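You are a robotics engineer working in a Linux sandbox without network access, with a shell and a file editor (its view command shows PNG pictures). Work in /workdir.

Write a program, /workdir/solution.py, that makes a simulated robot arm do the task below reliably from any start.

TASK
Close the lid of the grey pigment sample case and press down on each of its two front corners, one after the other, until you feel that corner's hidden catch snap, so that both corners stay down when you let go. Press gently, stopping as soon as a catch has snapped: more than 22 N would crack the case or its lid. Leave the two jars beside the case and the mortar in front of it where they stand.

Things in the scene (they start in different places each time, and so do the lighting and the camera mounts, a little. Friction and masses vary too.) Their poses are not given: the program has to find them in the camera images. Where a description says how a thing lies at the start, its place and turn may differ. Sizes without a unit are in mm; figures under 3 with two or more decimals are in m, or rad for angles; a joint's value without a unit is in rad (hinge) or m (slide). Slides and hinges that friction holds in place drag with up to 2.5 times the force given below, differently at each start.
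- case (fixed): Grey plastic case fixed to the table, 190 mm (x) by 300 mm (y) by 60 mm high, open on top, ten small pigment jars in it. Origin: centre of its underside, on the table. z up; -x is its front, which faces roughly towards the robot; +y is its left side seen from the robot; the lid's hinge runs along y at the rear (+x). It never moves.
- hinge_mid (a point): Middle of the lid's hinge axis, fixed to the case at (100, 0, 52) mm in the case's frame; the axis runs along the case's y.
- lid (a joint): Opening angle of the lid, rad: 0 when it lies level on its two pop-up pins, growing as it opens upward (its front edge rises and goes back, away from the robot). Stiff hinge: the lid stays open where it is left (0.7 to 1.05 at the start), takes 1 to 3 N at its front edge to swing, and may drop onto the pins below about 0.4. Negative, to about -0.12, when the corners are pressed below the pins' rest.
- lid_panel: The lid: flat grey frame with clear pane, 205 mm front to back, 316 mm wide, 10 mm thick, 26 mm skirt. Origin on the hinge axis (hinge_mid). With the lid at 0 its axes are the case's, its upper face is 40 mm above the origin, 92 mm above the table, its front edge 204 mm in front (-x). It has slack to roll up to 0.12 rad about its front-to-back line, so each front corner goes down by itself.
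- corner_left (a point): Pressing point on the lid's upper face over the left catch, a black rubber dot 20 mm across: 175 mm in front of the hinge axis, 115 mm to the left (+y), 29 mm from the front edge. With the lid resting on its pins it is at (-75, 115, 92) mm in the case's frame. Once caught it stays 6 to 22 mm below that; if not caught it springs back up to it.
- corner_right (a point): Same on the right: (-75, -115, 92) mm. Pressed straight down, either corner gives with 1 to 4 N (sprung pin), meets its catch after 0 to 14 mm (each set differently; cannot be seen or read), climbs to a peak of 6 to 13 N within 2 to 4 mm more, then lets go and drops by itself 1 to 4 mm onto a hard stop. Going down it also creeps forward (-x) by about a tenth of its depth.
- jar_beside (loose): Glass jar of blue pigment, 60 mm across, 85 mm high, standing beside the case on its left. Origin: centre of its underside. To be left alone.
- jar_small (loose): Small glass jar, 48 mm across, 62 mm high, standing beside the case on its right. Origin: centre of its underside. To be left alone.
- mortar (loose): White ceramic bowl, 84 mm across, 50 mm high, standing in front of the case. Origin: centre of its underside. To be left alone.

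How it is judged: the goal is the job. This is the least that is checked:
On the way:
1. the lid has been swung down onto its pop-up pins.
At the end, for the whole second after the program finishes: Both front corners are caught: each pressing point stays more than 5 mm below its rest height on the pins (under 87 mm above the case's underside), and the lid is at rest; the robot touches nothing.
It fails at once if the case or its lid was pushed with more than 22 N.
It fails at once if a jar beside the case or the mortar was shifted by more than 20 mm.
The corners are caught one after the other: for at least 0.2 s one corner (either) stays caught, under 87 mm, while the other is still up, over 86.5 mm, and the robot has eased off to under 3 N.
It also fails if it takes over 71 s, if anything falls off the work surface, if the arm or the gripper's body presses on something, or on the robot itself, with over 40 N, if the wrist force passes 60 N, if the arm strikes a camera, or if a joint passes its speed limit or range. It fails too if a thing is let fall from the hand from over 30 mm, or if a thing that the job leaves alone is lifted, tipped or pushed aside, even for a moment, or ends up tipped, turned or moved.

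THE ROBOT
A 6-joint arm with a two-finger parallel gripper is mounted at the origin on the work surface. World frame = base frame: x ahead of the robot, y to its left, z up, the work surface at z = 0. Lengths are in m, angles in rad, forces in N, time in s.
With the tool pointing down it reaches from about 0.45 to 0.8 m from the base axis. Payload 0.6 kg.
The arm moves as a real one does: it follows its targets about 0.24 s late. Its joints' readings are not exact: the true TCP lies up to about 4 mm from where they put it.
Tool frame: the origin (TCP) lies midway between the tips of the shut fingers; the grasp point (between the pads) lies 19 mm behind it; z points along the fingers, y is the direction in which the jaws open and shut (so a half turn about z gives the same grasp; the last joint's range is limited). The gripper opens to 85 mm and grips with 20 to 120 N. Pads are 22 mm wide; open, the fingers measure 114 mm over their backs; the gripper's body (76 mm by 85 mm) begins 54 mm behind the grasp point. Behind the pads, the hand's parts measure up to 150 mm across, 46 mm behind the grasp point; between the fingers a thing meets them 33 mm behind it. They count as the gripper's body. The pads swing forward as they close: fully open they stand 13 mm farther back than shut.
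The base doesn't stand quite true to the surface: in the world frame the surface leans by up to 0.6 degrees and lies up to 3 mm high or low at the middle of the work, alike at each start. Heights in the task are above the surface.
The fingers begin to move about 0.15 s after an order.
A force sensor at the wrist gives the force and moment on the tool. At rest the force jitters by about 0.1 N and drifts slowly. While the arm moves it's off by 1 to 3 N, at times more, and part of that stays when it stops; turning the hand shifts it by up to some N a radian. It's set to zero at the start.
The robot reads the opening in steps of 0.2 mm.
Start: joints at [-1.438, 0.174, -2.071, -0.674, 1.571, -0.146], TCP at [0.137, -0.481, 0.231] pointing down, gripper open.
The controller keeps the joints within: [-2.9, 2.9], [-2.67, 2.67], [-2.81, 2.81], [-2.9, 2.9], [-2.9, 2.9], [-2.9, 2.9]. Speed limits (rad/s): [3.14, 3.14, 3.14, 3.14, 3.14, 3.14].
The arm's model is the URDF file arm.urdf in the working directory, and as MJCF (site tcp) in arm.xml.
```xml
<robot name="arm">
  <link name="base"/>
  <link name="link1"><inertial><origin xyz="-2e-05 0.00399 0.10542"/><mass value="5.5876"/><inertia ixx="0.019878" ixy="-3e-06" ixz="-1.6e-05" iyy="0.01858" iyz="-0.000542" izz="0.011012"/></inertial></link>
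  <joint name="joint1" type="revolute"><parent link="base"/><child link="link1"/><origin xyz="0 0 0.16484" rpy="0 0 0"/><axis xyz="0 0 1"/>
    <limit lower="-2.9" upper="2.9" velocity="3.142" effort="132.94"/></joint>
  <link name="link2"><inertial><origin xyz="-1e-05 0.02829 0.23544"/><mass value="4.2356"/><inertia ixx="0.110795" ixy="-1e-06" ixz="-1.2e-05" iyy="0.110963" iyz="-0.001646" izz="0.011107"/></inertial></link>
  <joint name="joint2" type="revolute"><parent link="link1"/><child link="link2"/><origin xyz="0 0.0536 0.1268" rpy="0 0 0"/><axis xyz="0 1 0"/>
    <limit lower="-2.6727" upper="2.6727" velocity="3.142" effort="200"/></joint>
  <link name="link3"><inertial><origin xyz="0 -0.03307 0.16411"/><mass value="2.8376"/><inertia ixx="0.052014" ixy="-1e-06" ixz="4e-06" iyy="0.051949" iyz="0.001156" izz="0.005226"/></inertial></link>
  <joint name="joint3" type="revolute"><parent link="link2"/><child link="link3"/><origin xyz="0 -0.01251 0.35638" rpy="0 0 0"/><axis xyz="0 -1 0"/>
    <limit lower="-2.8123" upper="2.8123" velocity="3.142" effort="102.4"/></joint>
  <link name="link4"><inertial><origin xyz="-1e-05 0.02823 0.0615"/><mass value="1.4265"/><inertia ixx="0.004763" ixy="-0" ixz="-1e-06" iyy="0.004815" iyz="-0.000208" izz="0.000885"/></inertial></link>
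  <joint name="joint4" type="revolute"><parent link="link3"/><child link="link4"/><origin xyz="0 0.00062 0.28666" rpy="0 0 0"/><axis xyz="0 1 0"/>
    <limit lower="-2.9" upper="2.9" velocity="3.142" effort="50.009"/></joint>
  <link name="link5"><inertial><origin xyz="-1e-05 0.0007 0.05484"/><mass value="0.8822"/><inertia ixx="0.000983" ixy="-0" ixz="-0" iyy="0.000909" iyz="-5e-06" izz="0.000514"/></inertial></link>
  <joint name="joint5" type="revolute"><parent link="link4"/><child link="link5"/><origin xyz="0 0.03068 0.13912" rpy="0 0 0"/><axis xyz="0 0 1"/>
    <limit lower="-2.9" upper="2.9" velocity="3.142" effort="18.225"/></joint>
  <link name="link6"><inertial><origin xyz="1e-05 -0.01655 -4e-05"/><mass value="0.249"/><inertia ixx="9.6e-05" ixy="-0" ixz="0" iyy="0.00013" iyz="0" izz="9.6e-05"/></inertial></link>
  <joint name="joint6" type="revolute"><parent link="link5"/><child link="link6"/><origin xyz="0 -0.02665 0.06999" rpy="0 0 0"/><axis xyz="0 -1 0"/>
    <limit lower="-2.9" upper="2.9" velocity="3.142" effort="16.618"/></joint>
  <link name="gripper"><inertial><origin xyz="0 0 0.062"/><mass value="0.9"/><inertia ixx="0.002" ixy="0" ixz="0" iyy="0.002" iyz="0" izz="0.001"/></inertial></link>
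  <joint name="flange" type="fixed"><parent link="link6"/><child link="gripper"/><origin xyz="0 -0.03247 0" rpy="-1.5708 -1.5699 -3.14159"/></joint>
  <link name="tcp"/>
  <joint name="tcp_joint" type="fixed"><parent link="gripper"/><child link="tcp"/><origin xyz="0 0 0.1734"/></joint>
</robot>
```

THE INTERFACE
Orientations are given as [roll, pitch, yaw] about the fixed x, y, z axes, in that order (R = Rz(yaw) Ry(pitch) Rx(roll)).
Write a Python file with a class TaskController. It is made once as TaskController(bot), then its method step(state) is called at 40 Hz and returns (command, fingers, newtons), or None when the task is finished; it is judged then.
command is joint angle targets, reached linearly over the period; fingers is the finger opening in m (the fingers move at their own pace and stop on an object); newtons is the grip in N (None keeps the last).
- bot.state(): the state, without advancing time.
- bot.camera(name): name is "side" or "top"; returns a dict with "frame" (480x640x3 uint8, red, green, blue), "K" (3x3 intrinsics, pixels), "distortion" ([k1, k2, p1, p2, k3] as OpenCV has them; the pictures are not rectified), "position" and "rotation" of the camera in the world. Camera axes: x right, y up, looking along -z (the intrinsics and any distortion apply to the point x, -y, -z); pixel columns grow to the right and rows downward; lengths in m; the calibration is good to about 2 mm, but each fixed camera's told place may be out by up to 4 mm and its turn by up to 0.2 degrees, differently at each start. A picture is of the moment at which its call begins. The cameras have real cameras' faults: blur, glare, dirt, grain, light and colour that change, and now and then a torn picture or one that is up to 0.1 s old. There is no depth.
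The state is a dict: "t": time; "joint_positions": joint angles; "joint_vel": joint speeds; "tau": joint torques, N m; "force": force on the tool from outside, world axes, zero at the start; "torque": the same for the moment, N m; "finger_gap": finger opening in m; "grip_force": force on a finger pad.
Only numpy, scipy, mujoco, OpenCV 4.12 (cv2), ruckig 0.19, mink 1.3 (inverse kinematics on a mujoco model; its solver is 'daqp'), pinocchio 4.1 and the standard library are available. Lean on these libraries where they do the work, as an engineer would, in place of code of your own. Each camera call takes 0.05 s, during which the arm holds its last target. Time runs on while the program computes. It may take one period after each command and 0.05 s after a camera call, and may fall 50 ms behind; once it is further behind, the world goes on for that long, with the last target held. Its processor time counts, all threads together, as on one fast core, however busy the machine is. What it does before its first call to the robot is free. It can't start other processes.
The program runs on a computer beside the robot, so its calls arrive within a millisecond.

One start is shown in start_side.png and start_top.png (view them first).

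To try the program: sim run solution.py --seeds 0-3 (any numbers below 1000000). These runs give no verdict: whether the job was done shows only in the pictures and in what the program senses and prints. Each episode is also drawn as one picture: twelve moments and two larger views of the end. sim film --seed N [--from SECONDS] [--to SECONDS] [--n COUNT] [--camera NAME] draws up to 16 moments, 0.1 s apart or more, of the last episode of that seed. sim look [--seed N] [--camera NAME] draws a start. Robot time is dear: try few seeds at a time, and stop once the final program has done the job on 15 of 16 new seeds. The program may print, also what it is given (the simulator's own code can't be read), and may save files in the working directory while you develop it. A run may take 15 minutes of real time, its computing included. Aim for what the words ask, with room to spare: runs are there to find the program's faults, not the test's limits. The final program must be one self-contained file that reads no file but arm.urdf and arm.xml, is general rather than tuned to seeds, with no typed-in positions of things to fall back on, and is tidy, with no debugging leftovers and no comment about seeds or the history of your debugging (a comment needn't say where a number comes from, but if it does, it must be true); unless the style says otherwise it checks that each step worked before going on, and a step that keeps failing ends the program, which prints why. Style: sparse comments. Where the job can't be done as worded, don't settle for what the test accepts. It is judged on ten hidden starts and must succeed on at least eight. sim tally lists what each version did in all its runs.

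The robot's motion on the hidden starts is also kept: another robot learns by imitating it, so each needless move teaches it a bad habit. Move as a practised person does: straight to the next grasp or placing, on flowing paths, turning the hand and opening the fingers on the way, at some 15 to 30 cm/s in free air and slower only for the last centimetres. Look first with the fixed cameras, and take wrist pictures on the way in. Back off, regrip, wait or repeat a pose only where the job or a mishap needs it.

View /workdir/start_side.png

View /workdir/start_top.png

```bash
cd /workdir; ls -la; cat arm.xml; sim --help; nproc; python -V
```

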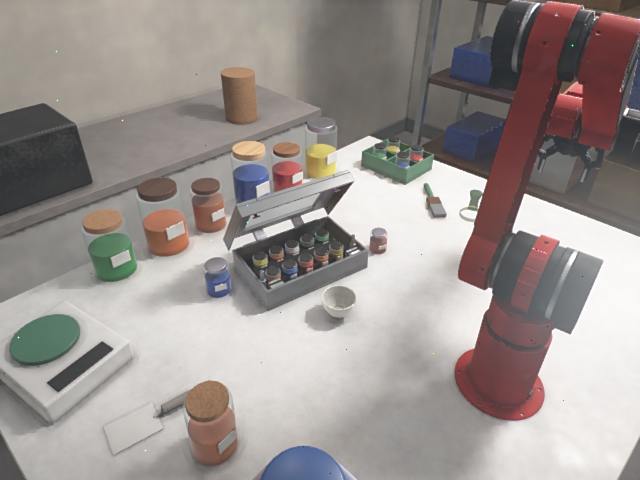

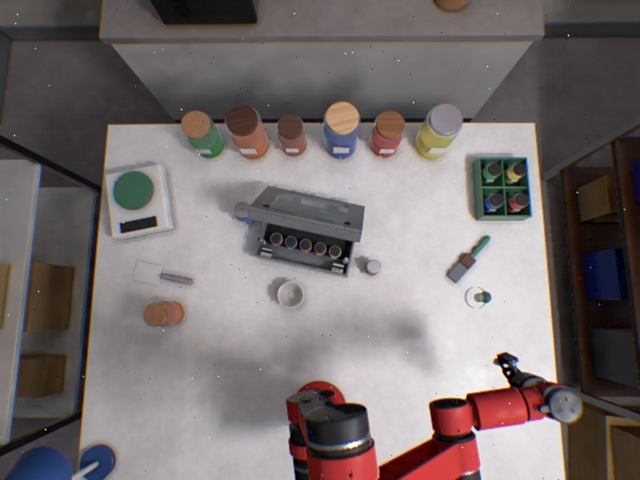

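```text
total 672
drwxr-xr-x  3 agent agent   4096 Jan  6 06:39 .
drwxr-xr-x 23 root  root    4096 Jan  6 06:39 ..
-rw-r--r--  1 agent agent   3061 Jan  1  1970 arm.urdf
-rw-r--r--  1 agent agent   2100 Jan  1  1970 arm.xml
drwxr-xr-x  2 agent agent   4096 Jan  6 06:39 pics
-rw-r--r--  1 agent agent 327074 Jan  1  1970 start_side.png
-rw-r--r--  1 agent agent 337745 Jan  1  1970 start_top.png
<mujoco model="arm">
  <compiler angle="radian" eulerseq="XYZ"/>
  <worldbody>
    <body name="link1" pos="0 0 0.16484" euler="0 0 0">
      <joint name="joint1" axis="0 0 1" range="-2.9 2.9" armature="1.93"/>
      <inertial pos="-2e-05 0.00399 0.10542" mass="5.5876" fullinertia="0.019878 0.01858 0.011012 -3e-06 -1.6e-05 -0.000542"/>
      <body name="link2" pos="0 0.0536 0.1268" euler="0 0 0">
        <joint name="joint2" axis="0 1 0" range="-2.6727 2.6727" armature="3.21"/>
        <inertial pos="-1e-05 0.02829 0.23544" mass="4.2356" fullinertia="0.110795 0.110963 0.011107 -1e-06 -1.2e-05 -0.001646"/>
        <body name="link3" pos="0 -0.01251 0.35638" euler="0 0 0">
          <joint name="joint3" axis="0 -1 0" range="-2.8123 2.8123" armature="1.12"/>
          <inertial pos="0 -0.03307 0.16411" mass="2.8376" fullinertia="0.052014 0.051949 0.005226 -1e-06 4e-06 0.001156"/>
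          <body name="link4" pos="0 0.00062 0.28666" euler="0 0 0">
            <joint name="joint4" axis="0 1 0" range="-2.9 2.9" armature="0.336"/>
            <inertial pos="-1e-05 0.02823 0.0615" mass="1.4265" fullinertia="0.004763 0.004815 0.000885 -0 -1e-06 -0.000208"/>
            <body name="link5" pos="0 0.03068 0.13912" euler="0 0 0">
              <joint name="joint5" axis="0 0 1" range="-2.9 2.9" armature="0.106"/>
              <inertial pos="-1e-05 0.0007 0.05484" mass="0.8822" fullinertia="0.000983 0.000909 0.000514 -0 -0 -5e-06"/>
              <body name="link6" pos="0 -0.02665 0.06999" euler="0 0 0">
                <joint name="joint6" axis="0 -1 0" range="-2.9 2.9" armature="0.0956"/>
                <inertial pos="1e-05 -0.01655 -4e-05" mass="0.249" fullinertia="9.6e-05 0.00013 9.6e-05 -0 0 0"/>
                <body name="gripper" pos="0 -0.03247 0" euler="-1.5708 -1.5699 -3.14159">
                  <inertial pos="0 0 0.062" mass="0.9" diaginertia="0.002 0.002 0.001"/>
                  <site name="tcp" pos="0 0 0.1734"/>
                </body>
              </body>
            </body>
          </body>
        </body>
      </body>
    </body>
  </worldbody>
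</mujoco>usage: sim [-h] {run,look,film,tally} ...

positional arguments:
  {run,look,film,tally}

options:
  -h, --help            show this help message and exit
4
Python 3.13.15
```

```bash
cd /workdir; sim run --help; sim look --help; sim film --help; sim tally --help; ls pics
mkdir -p dev data
cat > dev/grab.py <<'E'
import numpy as np, pickle, os, time
class TaskController:
    def __init__(s, bot):
        s.bot=bot
    def step(s, st):
        d={'st':st}
        for n in ('top','side'):
            d[n]=[s.bot.camera(n) for i in range(3)]
        k=len(os.listdir('/workdir/data'))
        pickle.dump(d,open('/workdir/data/g%03d.pkl'%k,'wb'))
        print(k,st)
        for n in ('top','side'):
            print({a:b for a,b in d[n][0].items() if a!='frame'})
        return None
E
sim run dev/grab.py --seeds 0-1; ls data pics
```

```text
usage: sim run [-h] [--seeds SEEDS] [--film] program

positional arguments:
  program

options:
  -h, --help     show this help message and exit
  --seeds SEEDS
  --film
usage: sim look [-h] [--seed SEED] [--camera CAMERA]

options:
  -h, --help       show this help message and exit
  --seed SEED
  --camera CAMERA
usage: sim film [-h] [--seed SEED] [--from START] [--to STOP] [--n N]
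                [--camera CAMERA]

options:
  -h, --help       show this help message and exit
  --seed SEED
  --from START
  --to STOP
  --n N
  --camera CAMERA
usage: sim tally [-h] [program]

positional arguments:
  program

options:
  -h, --help  show this help message and exit
seed 0: ran (1.6 s)
  peaks (forces smoothed over 0.04 s; joint_speed as a share of its limit): {'wrist_N': 0.04, 'joint_speed': 0.0}
  printed:
    0 {'t': 0.0, 'joint_positions': array([-1.43834392,  0.17371551, -2.07086667, -0.66860052,  1.5707819 ,
           -0.14623955]), 'joint_vel': array([ 0.0010297 , -0.00051683, -0.00055963, -0.00052832, -0.00050303,
           -0.00014066]), 'tau': array([ 9.62486373e-02, -2.43209387e+01,  1.74577881e+01, -4.59789094e+00,
            6.97124730e-03,  1.80849428e-03]), 'force': array([0., 0., 0.]), 'torque': array([-6.53703508e-05, -9.19781720e-04,  5.56385528e-04]), 'grip_force': 0.0, 'finger_gap': 0.085374}
    {'K': array([[390.7 ,   0.  , 324.14],
           [  0.  , 390.15, 242.49],
           [  0.  ,   0.  ,   1.  ]]), 'distortion': array([-0.05513,  0.06234, -0.00062,  0.00087, -0.02063]), 'position': array([ 0.33095671, -0.02543611,  1.27547611]), 'rotation': array([ 0.15905392,  0.00323901, -1.57668808])}
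    {'K': array([[473.9,   0. , 315.3],
           [  0. , 473.9, 216.3],
           [  0. ,   0. ,   1. ]]), 'distortion': array([ 0.16, -0.22,  0.  ,  0.  ,  0.  ]), 'position': array([-0.1499226 ,  0.70185613,  0.82535229]), 'rotation': array([ 0.96563031, -0.01503868, -2.38932239])}
seed 1: ran (1.6 s)
  peaks (forces smoothed over 0.04 s; joint_speed as a share of its limit): {'wrist_N': 0.04, 'joint_speed': 0.0}
  printed:
    1 {'t': 0.0, 'joint_positions': array([-1.43832547,  0.17373241, -2.0708924 , -0.66861889,  1.57078711,
           -0.14619076]), 'joint_vel': array([ 0.00050424, -0.00014642, -0.00044756, -0.0002437 ,  0.00095916,
            0.00052235]), 'tau': array([ 9.72700218e-02, -2.43271150e+01,  1.74601193e+01, -4.59719147e+00,
            1.21759958e-02,  4.31060715e-03]), 'force': array([0., 0., 0.]), 'torque': array([0.01066079, 0.00710679, 0.0040171 ]), 'grip_force': 0.0, 'finger_gap': 0.085374}
    {'K': array([[390.7 ,   0.  , 324.14],
           [  0.  , 390.15, 242.49],
           [  0.  ,   0.  ,   1.  ]]), 'distortion': array([-0.05513,  0.06234, -0.00062,  0.00087, -0.02063]), 'position': array([ 0.31607766, -0.0157372 ,  1.29827544]), 'rotation': array([ 0.16736738,  0.00802128, -1.59079663])}
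    {'K': array([[473.9,   0. , 315.3],
           [  0. , 473.9, 216.3],
           [  0. ,   0. ,   1. ]]), 'distortion': array([ 0.16, -0.22,  0.  ,  0.  ,  0.  ]), 'position': array([-0.15031571,  0.71631869,  0.83960898]), 'rotation': array([ 0.95629947,  0.01755535, -2.41509492])}
2 run
data:
g000.pkl
g001.pkl

pics:
```

```bash
cd /workdir; sim run dev/grab.py --seeds 2-13 | grep -c ran; ls data pics
cat > dev/crop.py <<'E'
import pickle,cv2,numpy as np,sys
from scipy.spatial.transform import Rotation as Ro
def proj(c,P):
    R=Ro.from_euler('xyz',c['rotation']).as_matrix()@np.diag([1,-1,-1])
    return cv2.projectPoints((np.atleast_2d(P)-c['position'])@R,np.zeros(3),np.zeros(3),c['K'],c['distortion'])[0][:,0]
for n in('top','side'):
    T=[]
    for k in range(12):
        c=pickle.load(open('data/g%03d.pkl'%k,'rb'))[n][0]
        u,v=proj(c,np.array([.6,0,.06]))[0].astype(int)
        T.append(cv2.resize(c['frame'][v-90:v+90,u-120:u+120,::-1],None,fx=2,fy=2,interpolation=cv2.INTER_CUBIC))
    cv2.imwrite('dev/m_%s.png'%n,np.vstack([np.hstack(T[i:i+4]) for i in(0,4,8)]))
E
python dev/crop.py
```

View /workdir/dev/m_top.png

View /workdir/dev/m_side.png

```text
12
data:
g000.pkl
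g001.pkl
g002.pkl
g003.pkl
g004.pkl
g005.pkl
g006.pkl
g007.pkl
g008.pkl
g009.pkl
g010.pkl
g011.pkl
g012.pkl
g013.pkl

pics:
```

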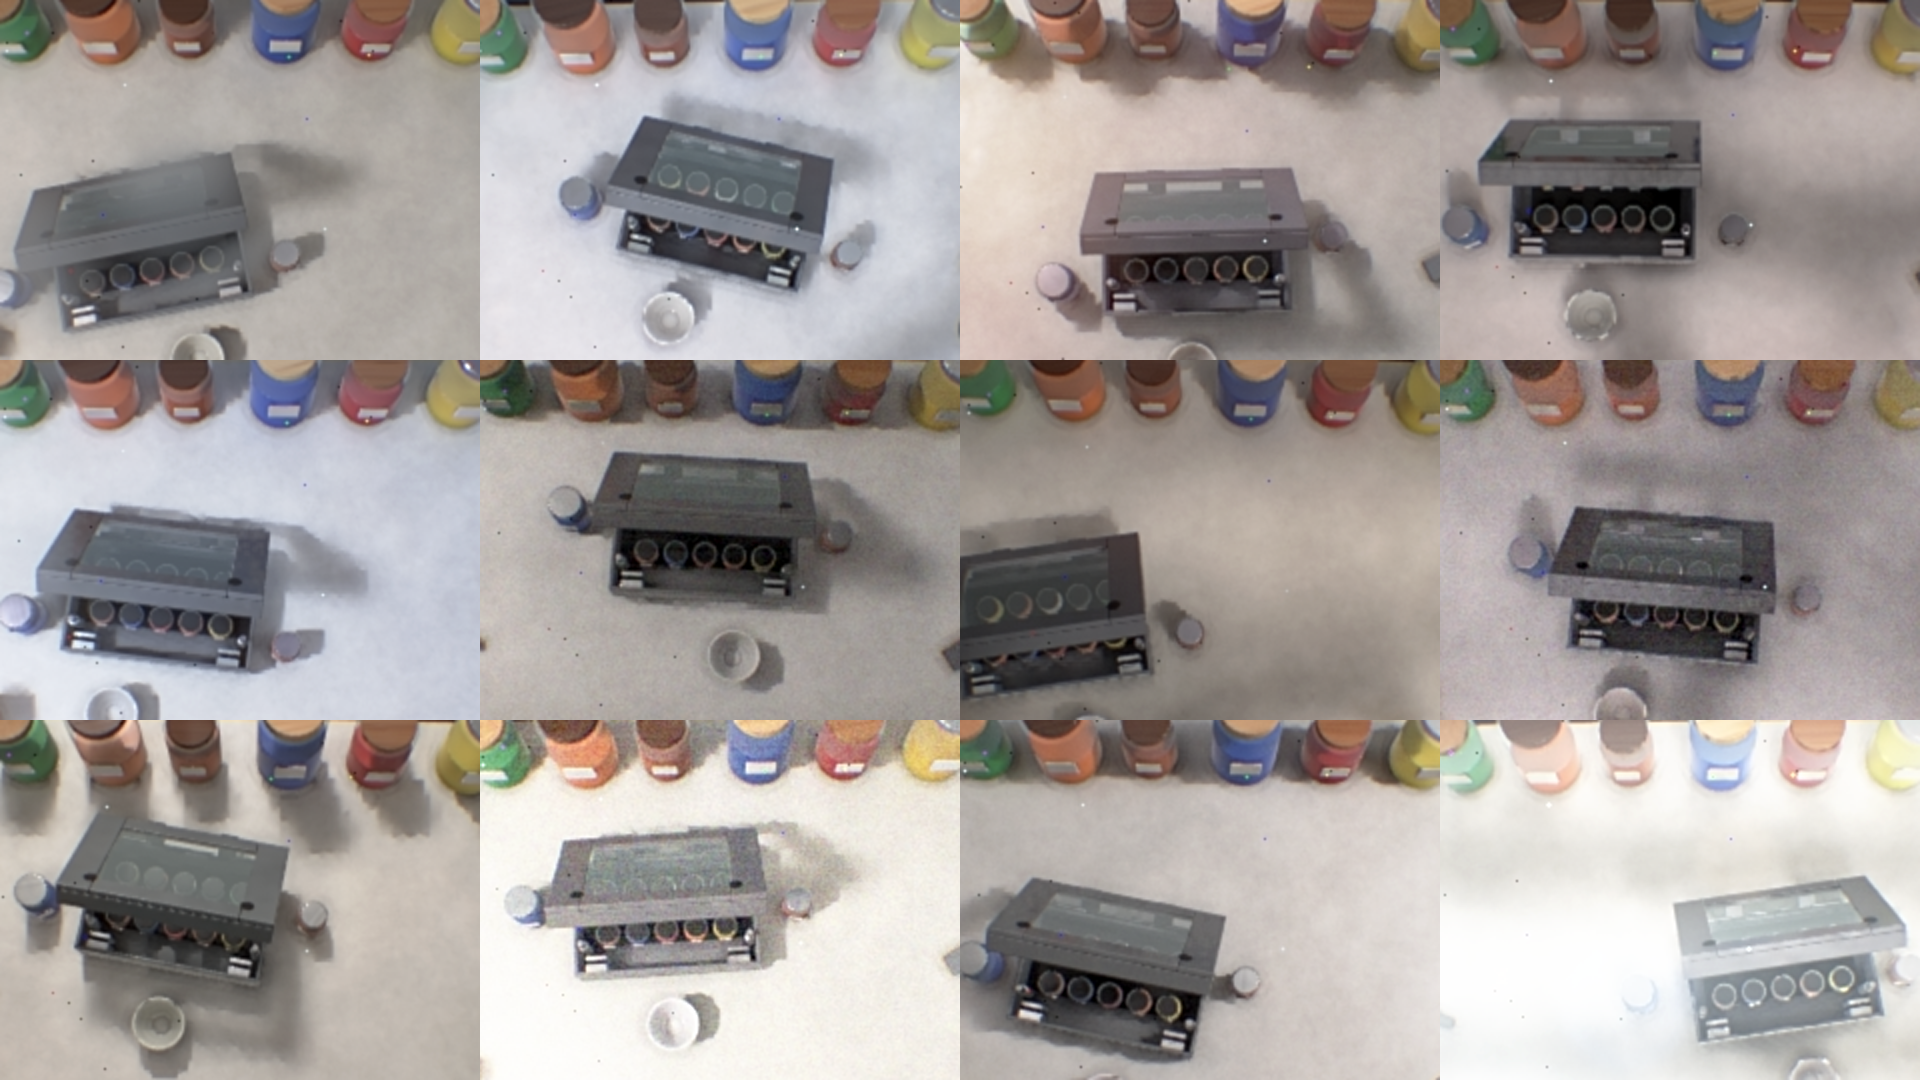

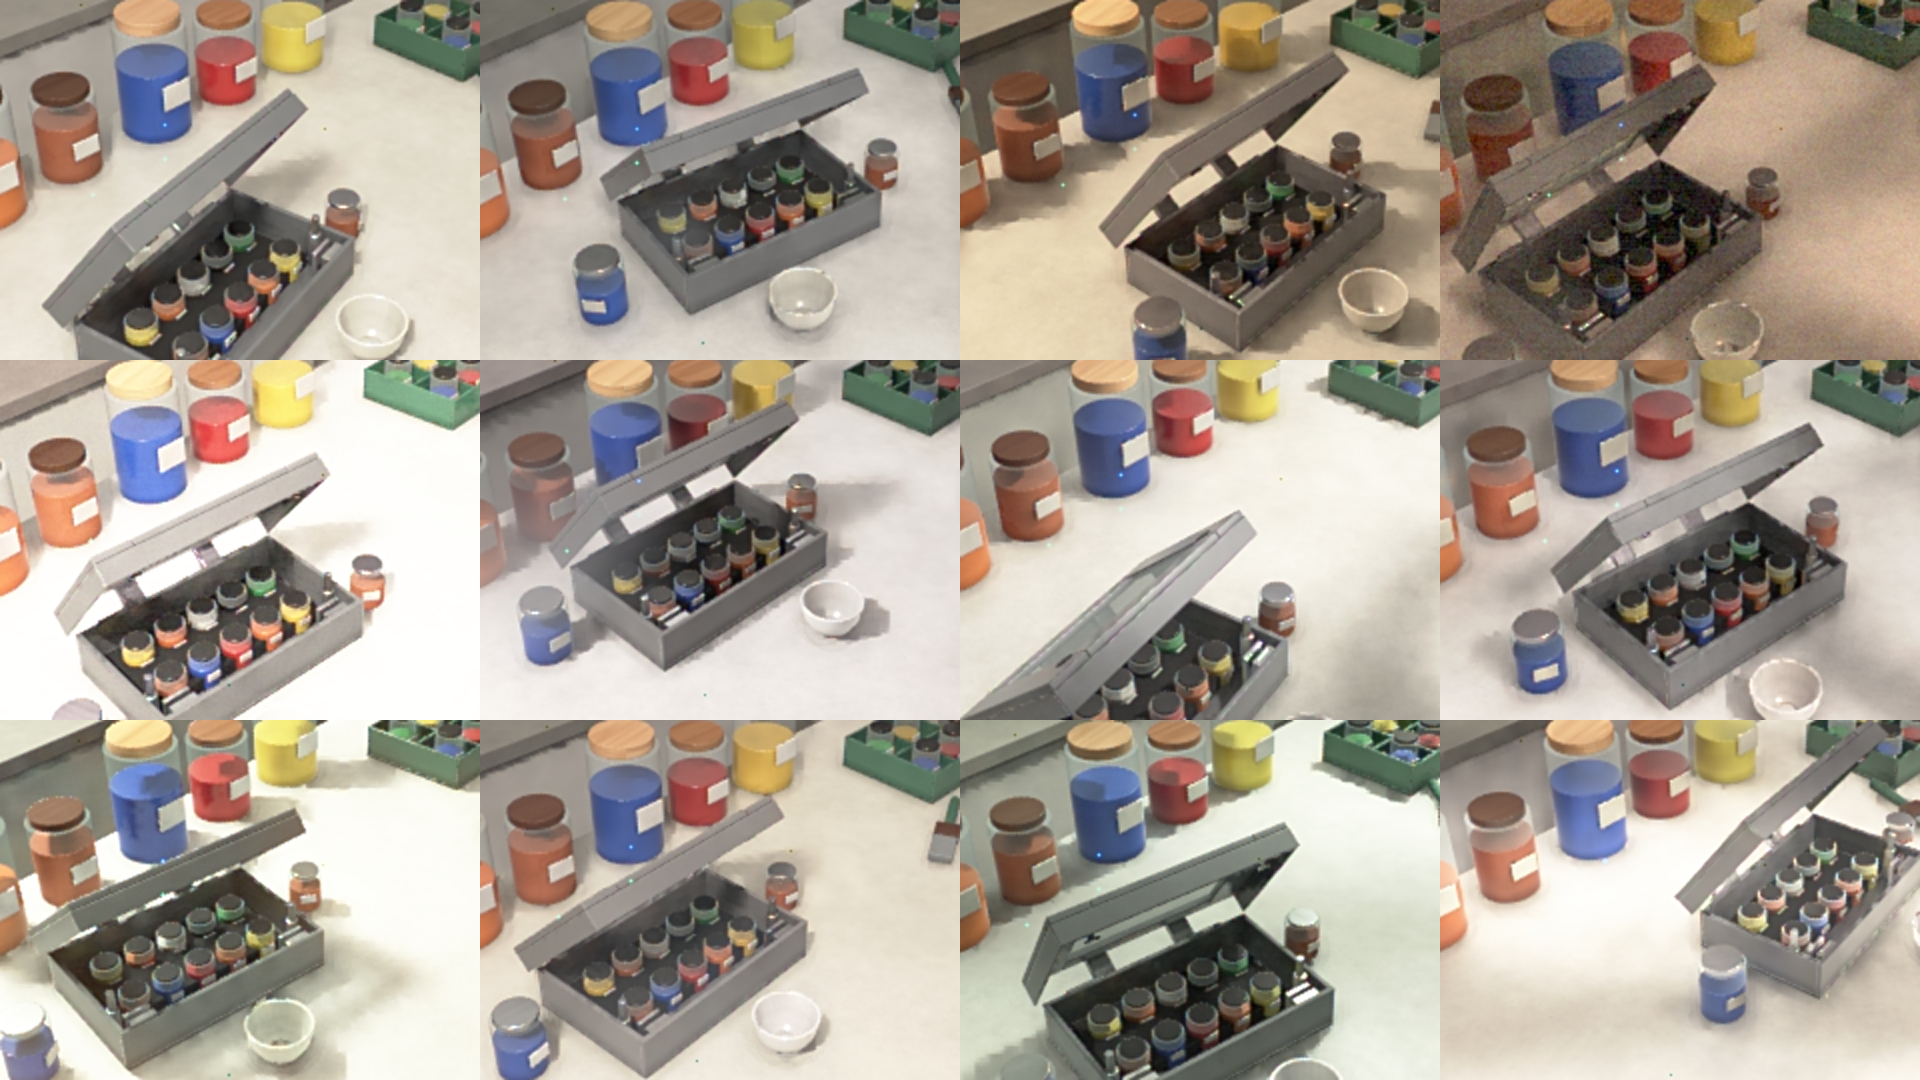

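```bash
cd /workdir; cat > dev/zoom.py <<'E'
import pickle,cv2,numpy as np,sys
from scipy.spatial.transform import Rotation as Ro
def proj(c,P):
    R=Ro.from_euler('xyz',c['rotation']).as_matrix()@np.diag([1,-1,-1])
    return cv2.projectPoints((np.atleast_2d(P)-c['position'])@R,np.zeros(3),np.zeros(3),c['K'],c['distortion'])[0][:,0]
rows=[]
for k,y in((1,0),(10,.09)):
    T=[]
    for n in('top','side'):
        cs=pickle.load(open('data/g%03d.pkl'%k,'rb'))[n]; c=cs[0]
        f=np.median([a['frame'] for a in cs],0).astype(np.uint8)
        u,v=proj(c,np.array([.58,y,.08]))[0].astype(int)
        T.append(cv2.resize(f[v-65:v+70,u-90:u+90,::-1],None,fx=5,fy=5,interpolation=cv2.INTER_CUBIC))
    rows.append(np.hstack(T))
cv2.imwrite('dev/z.png',np.vstack(rows))
E
python dev/zoom.py
```

View /workdir/dev/z.png

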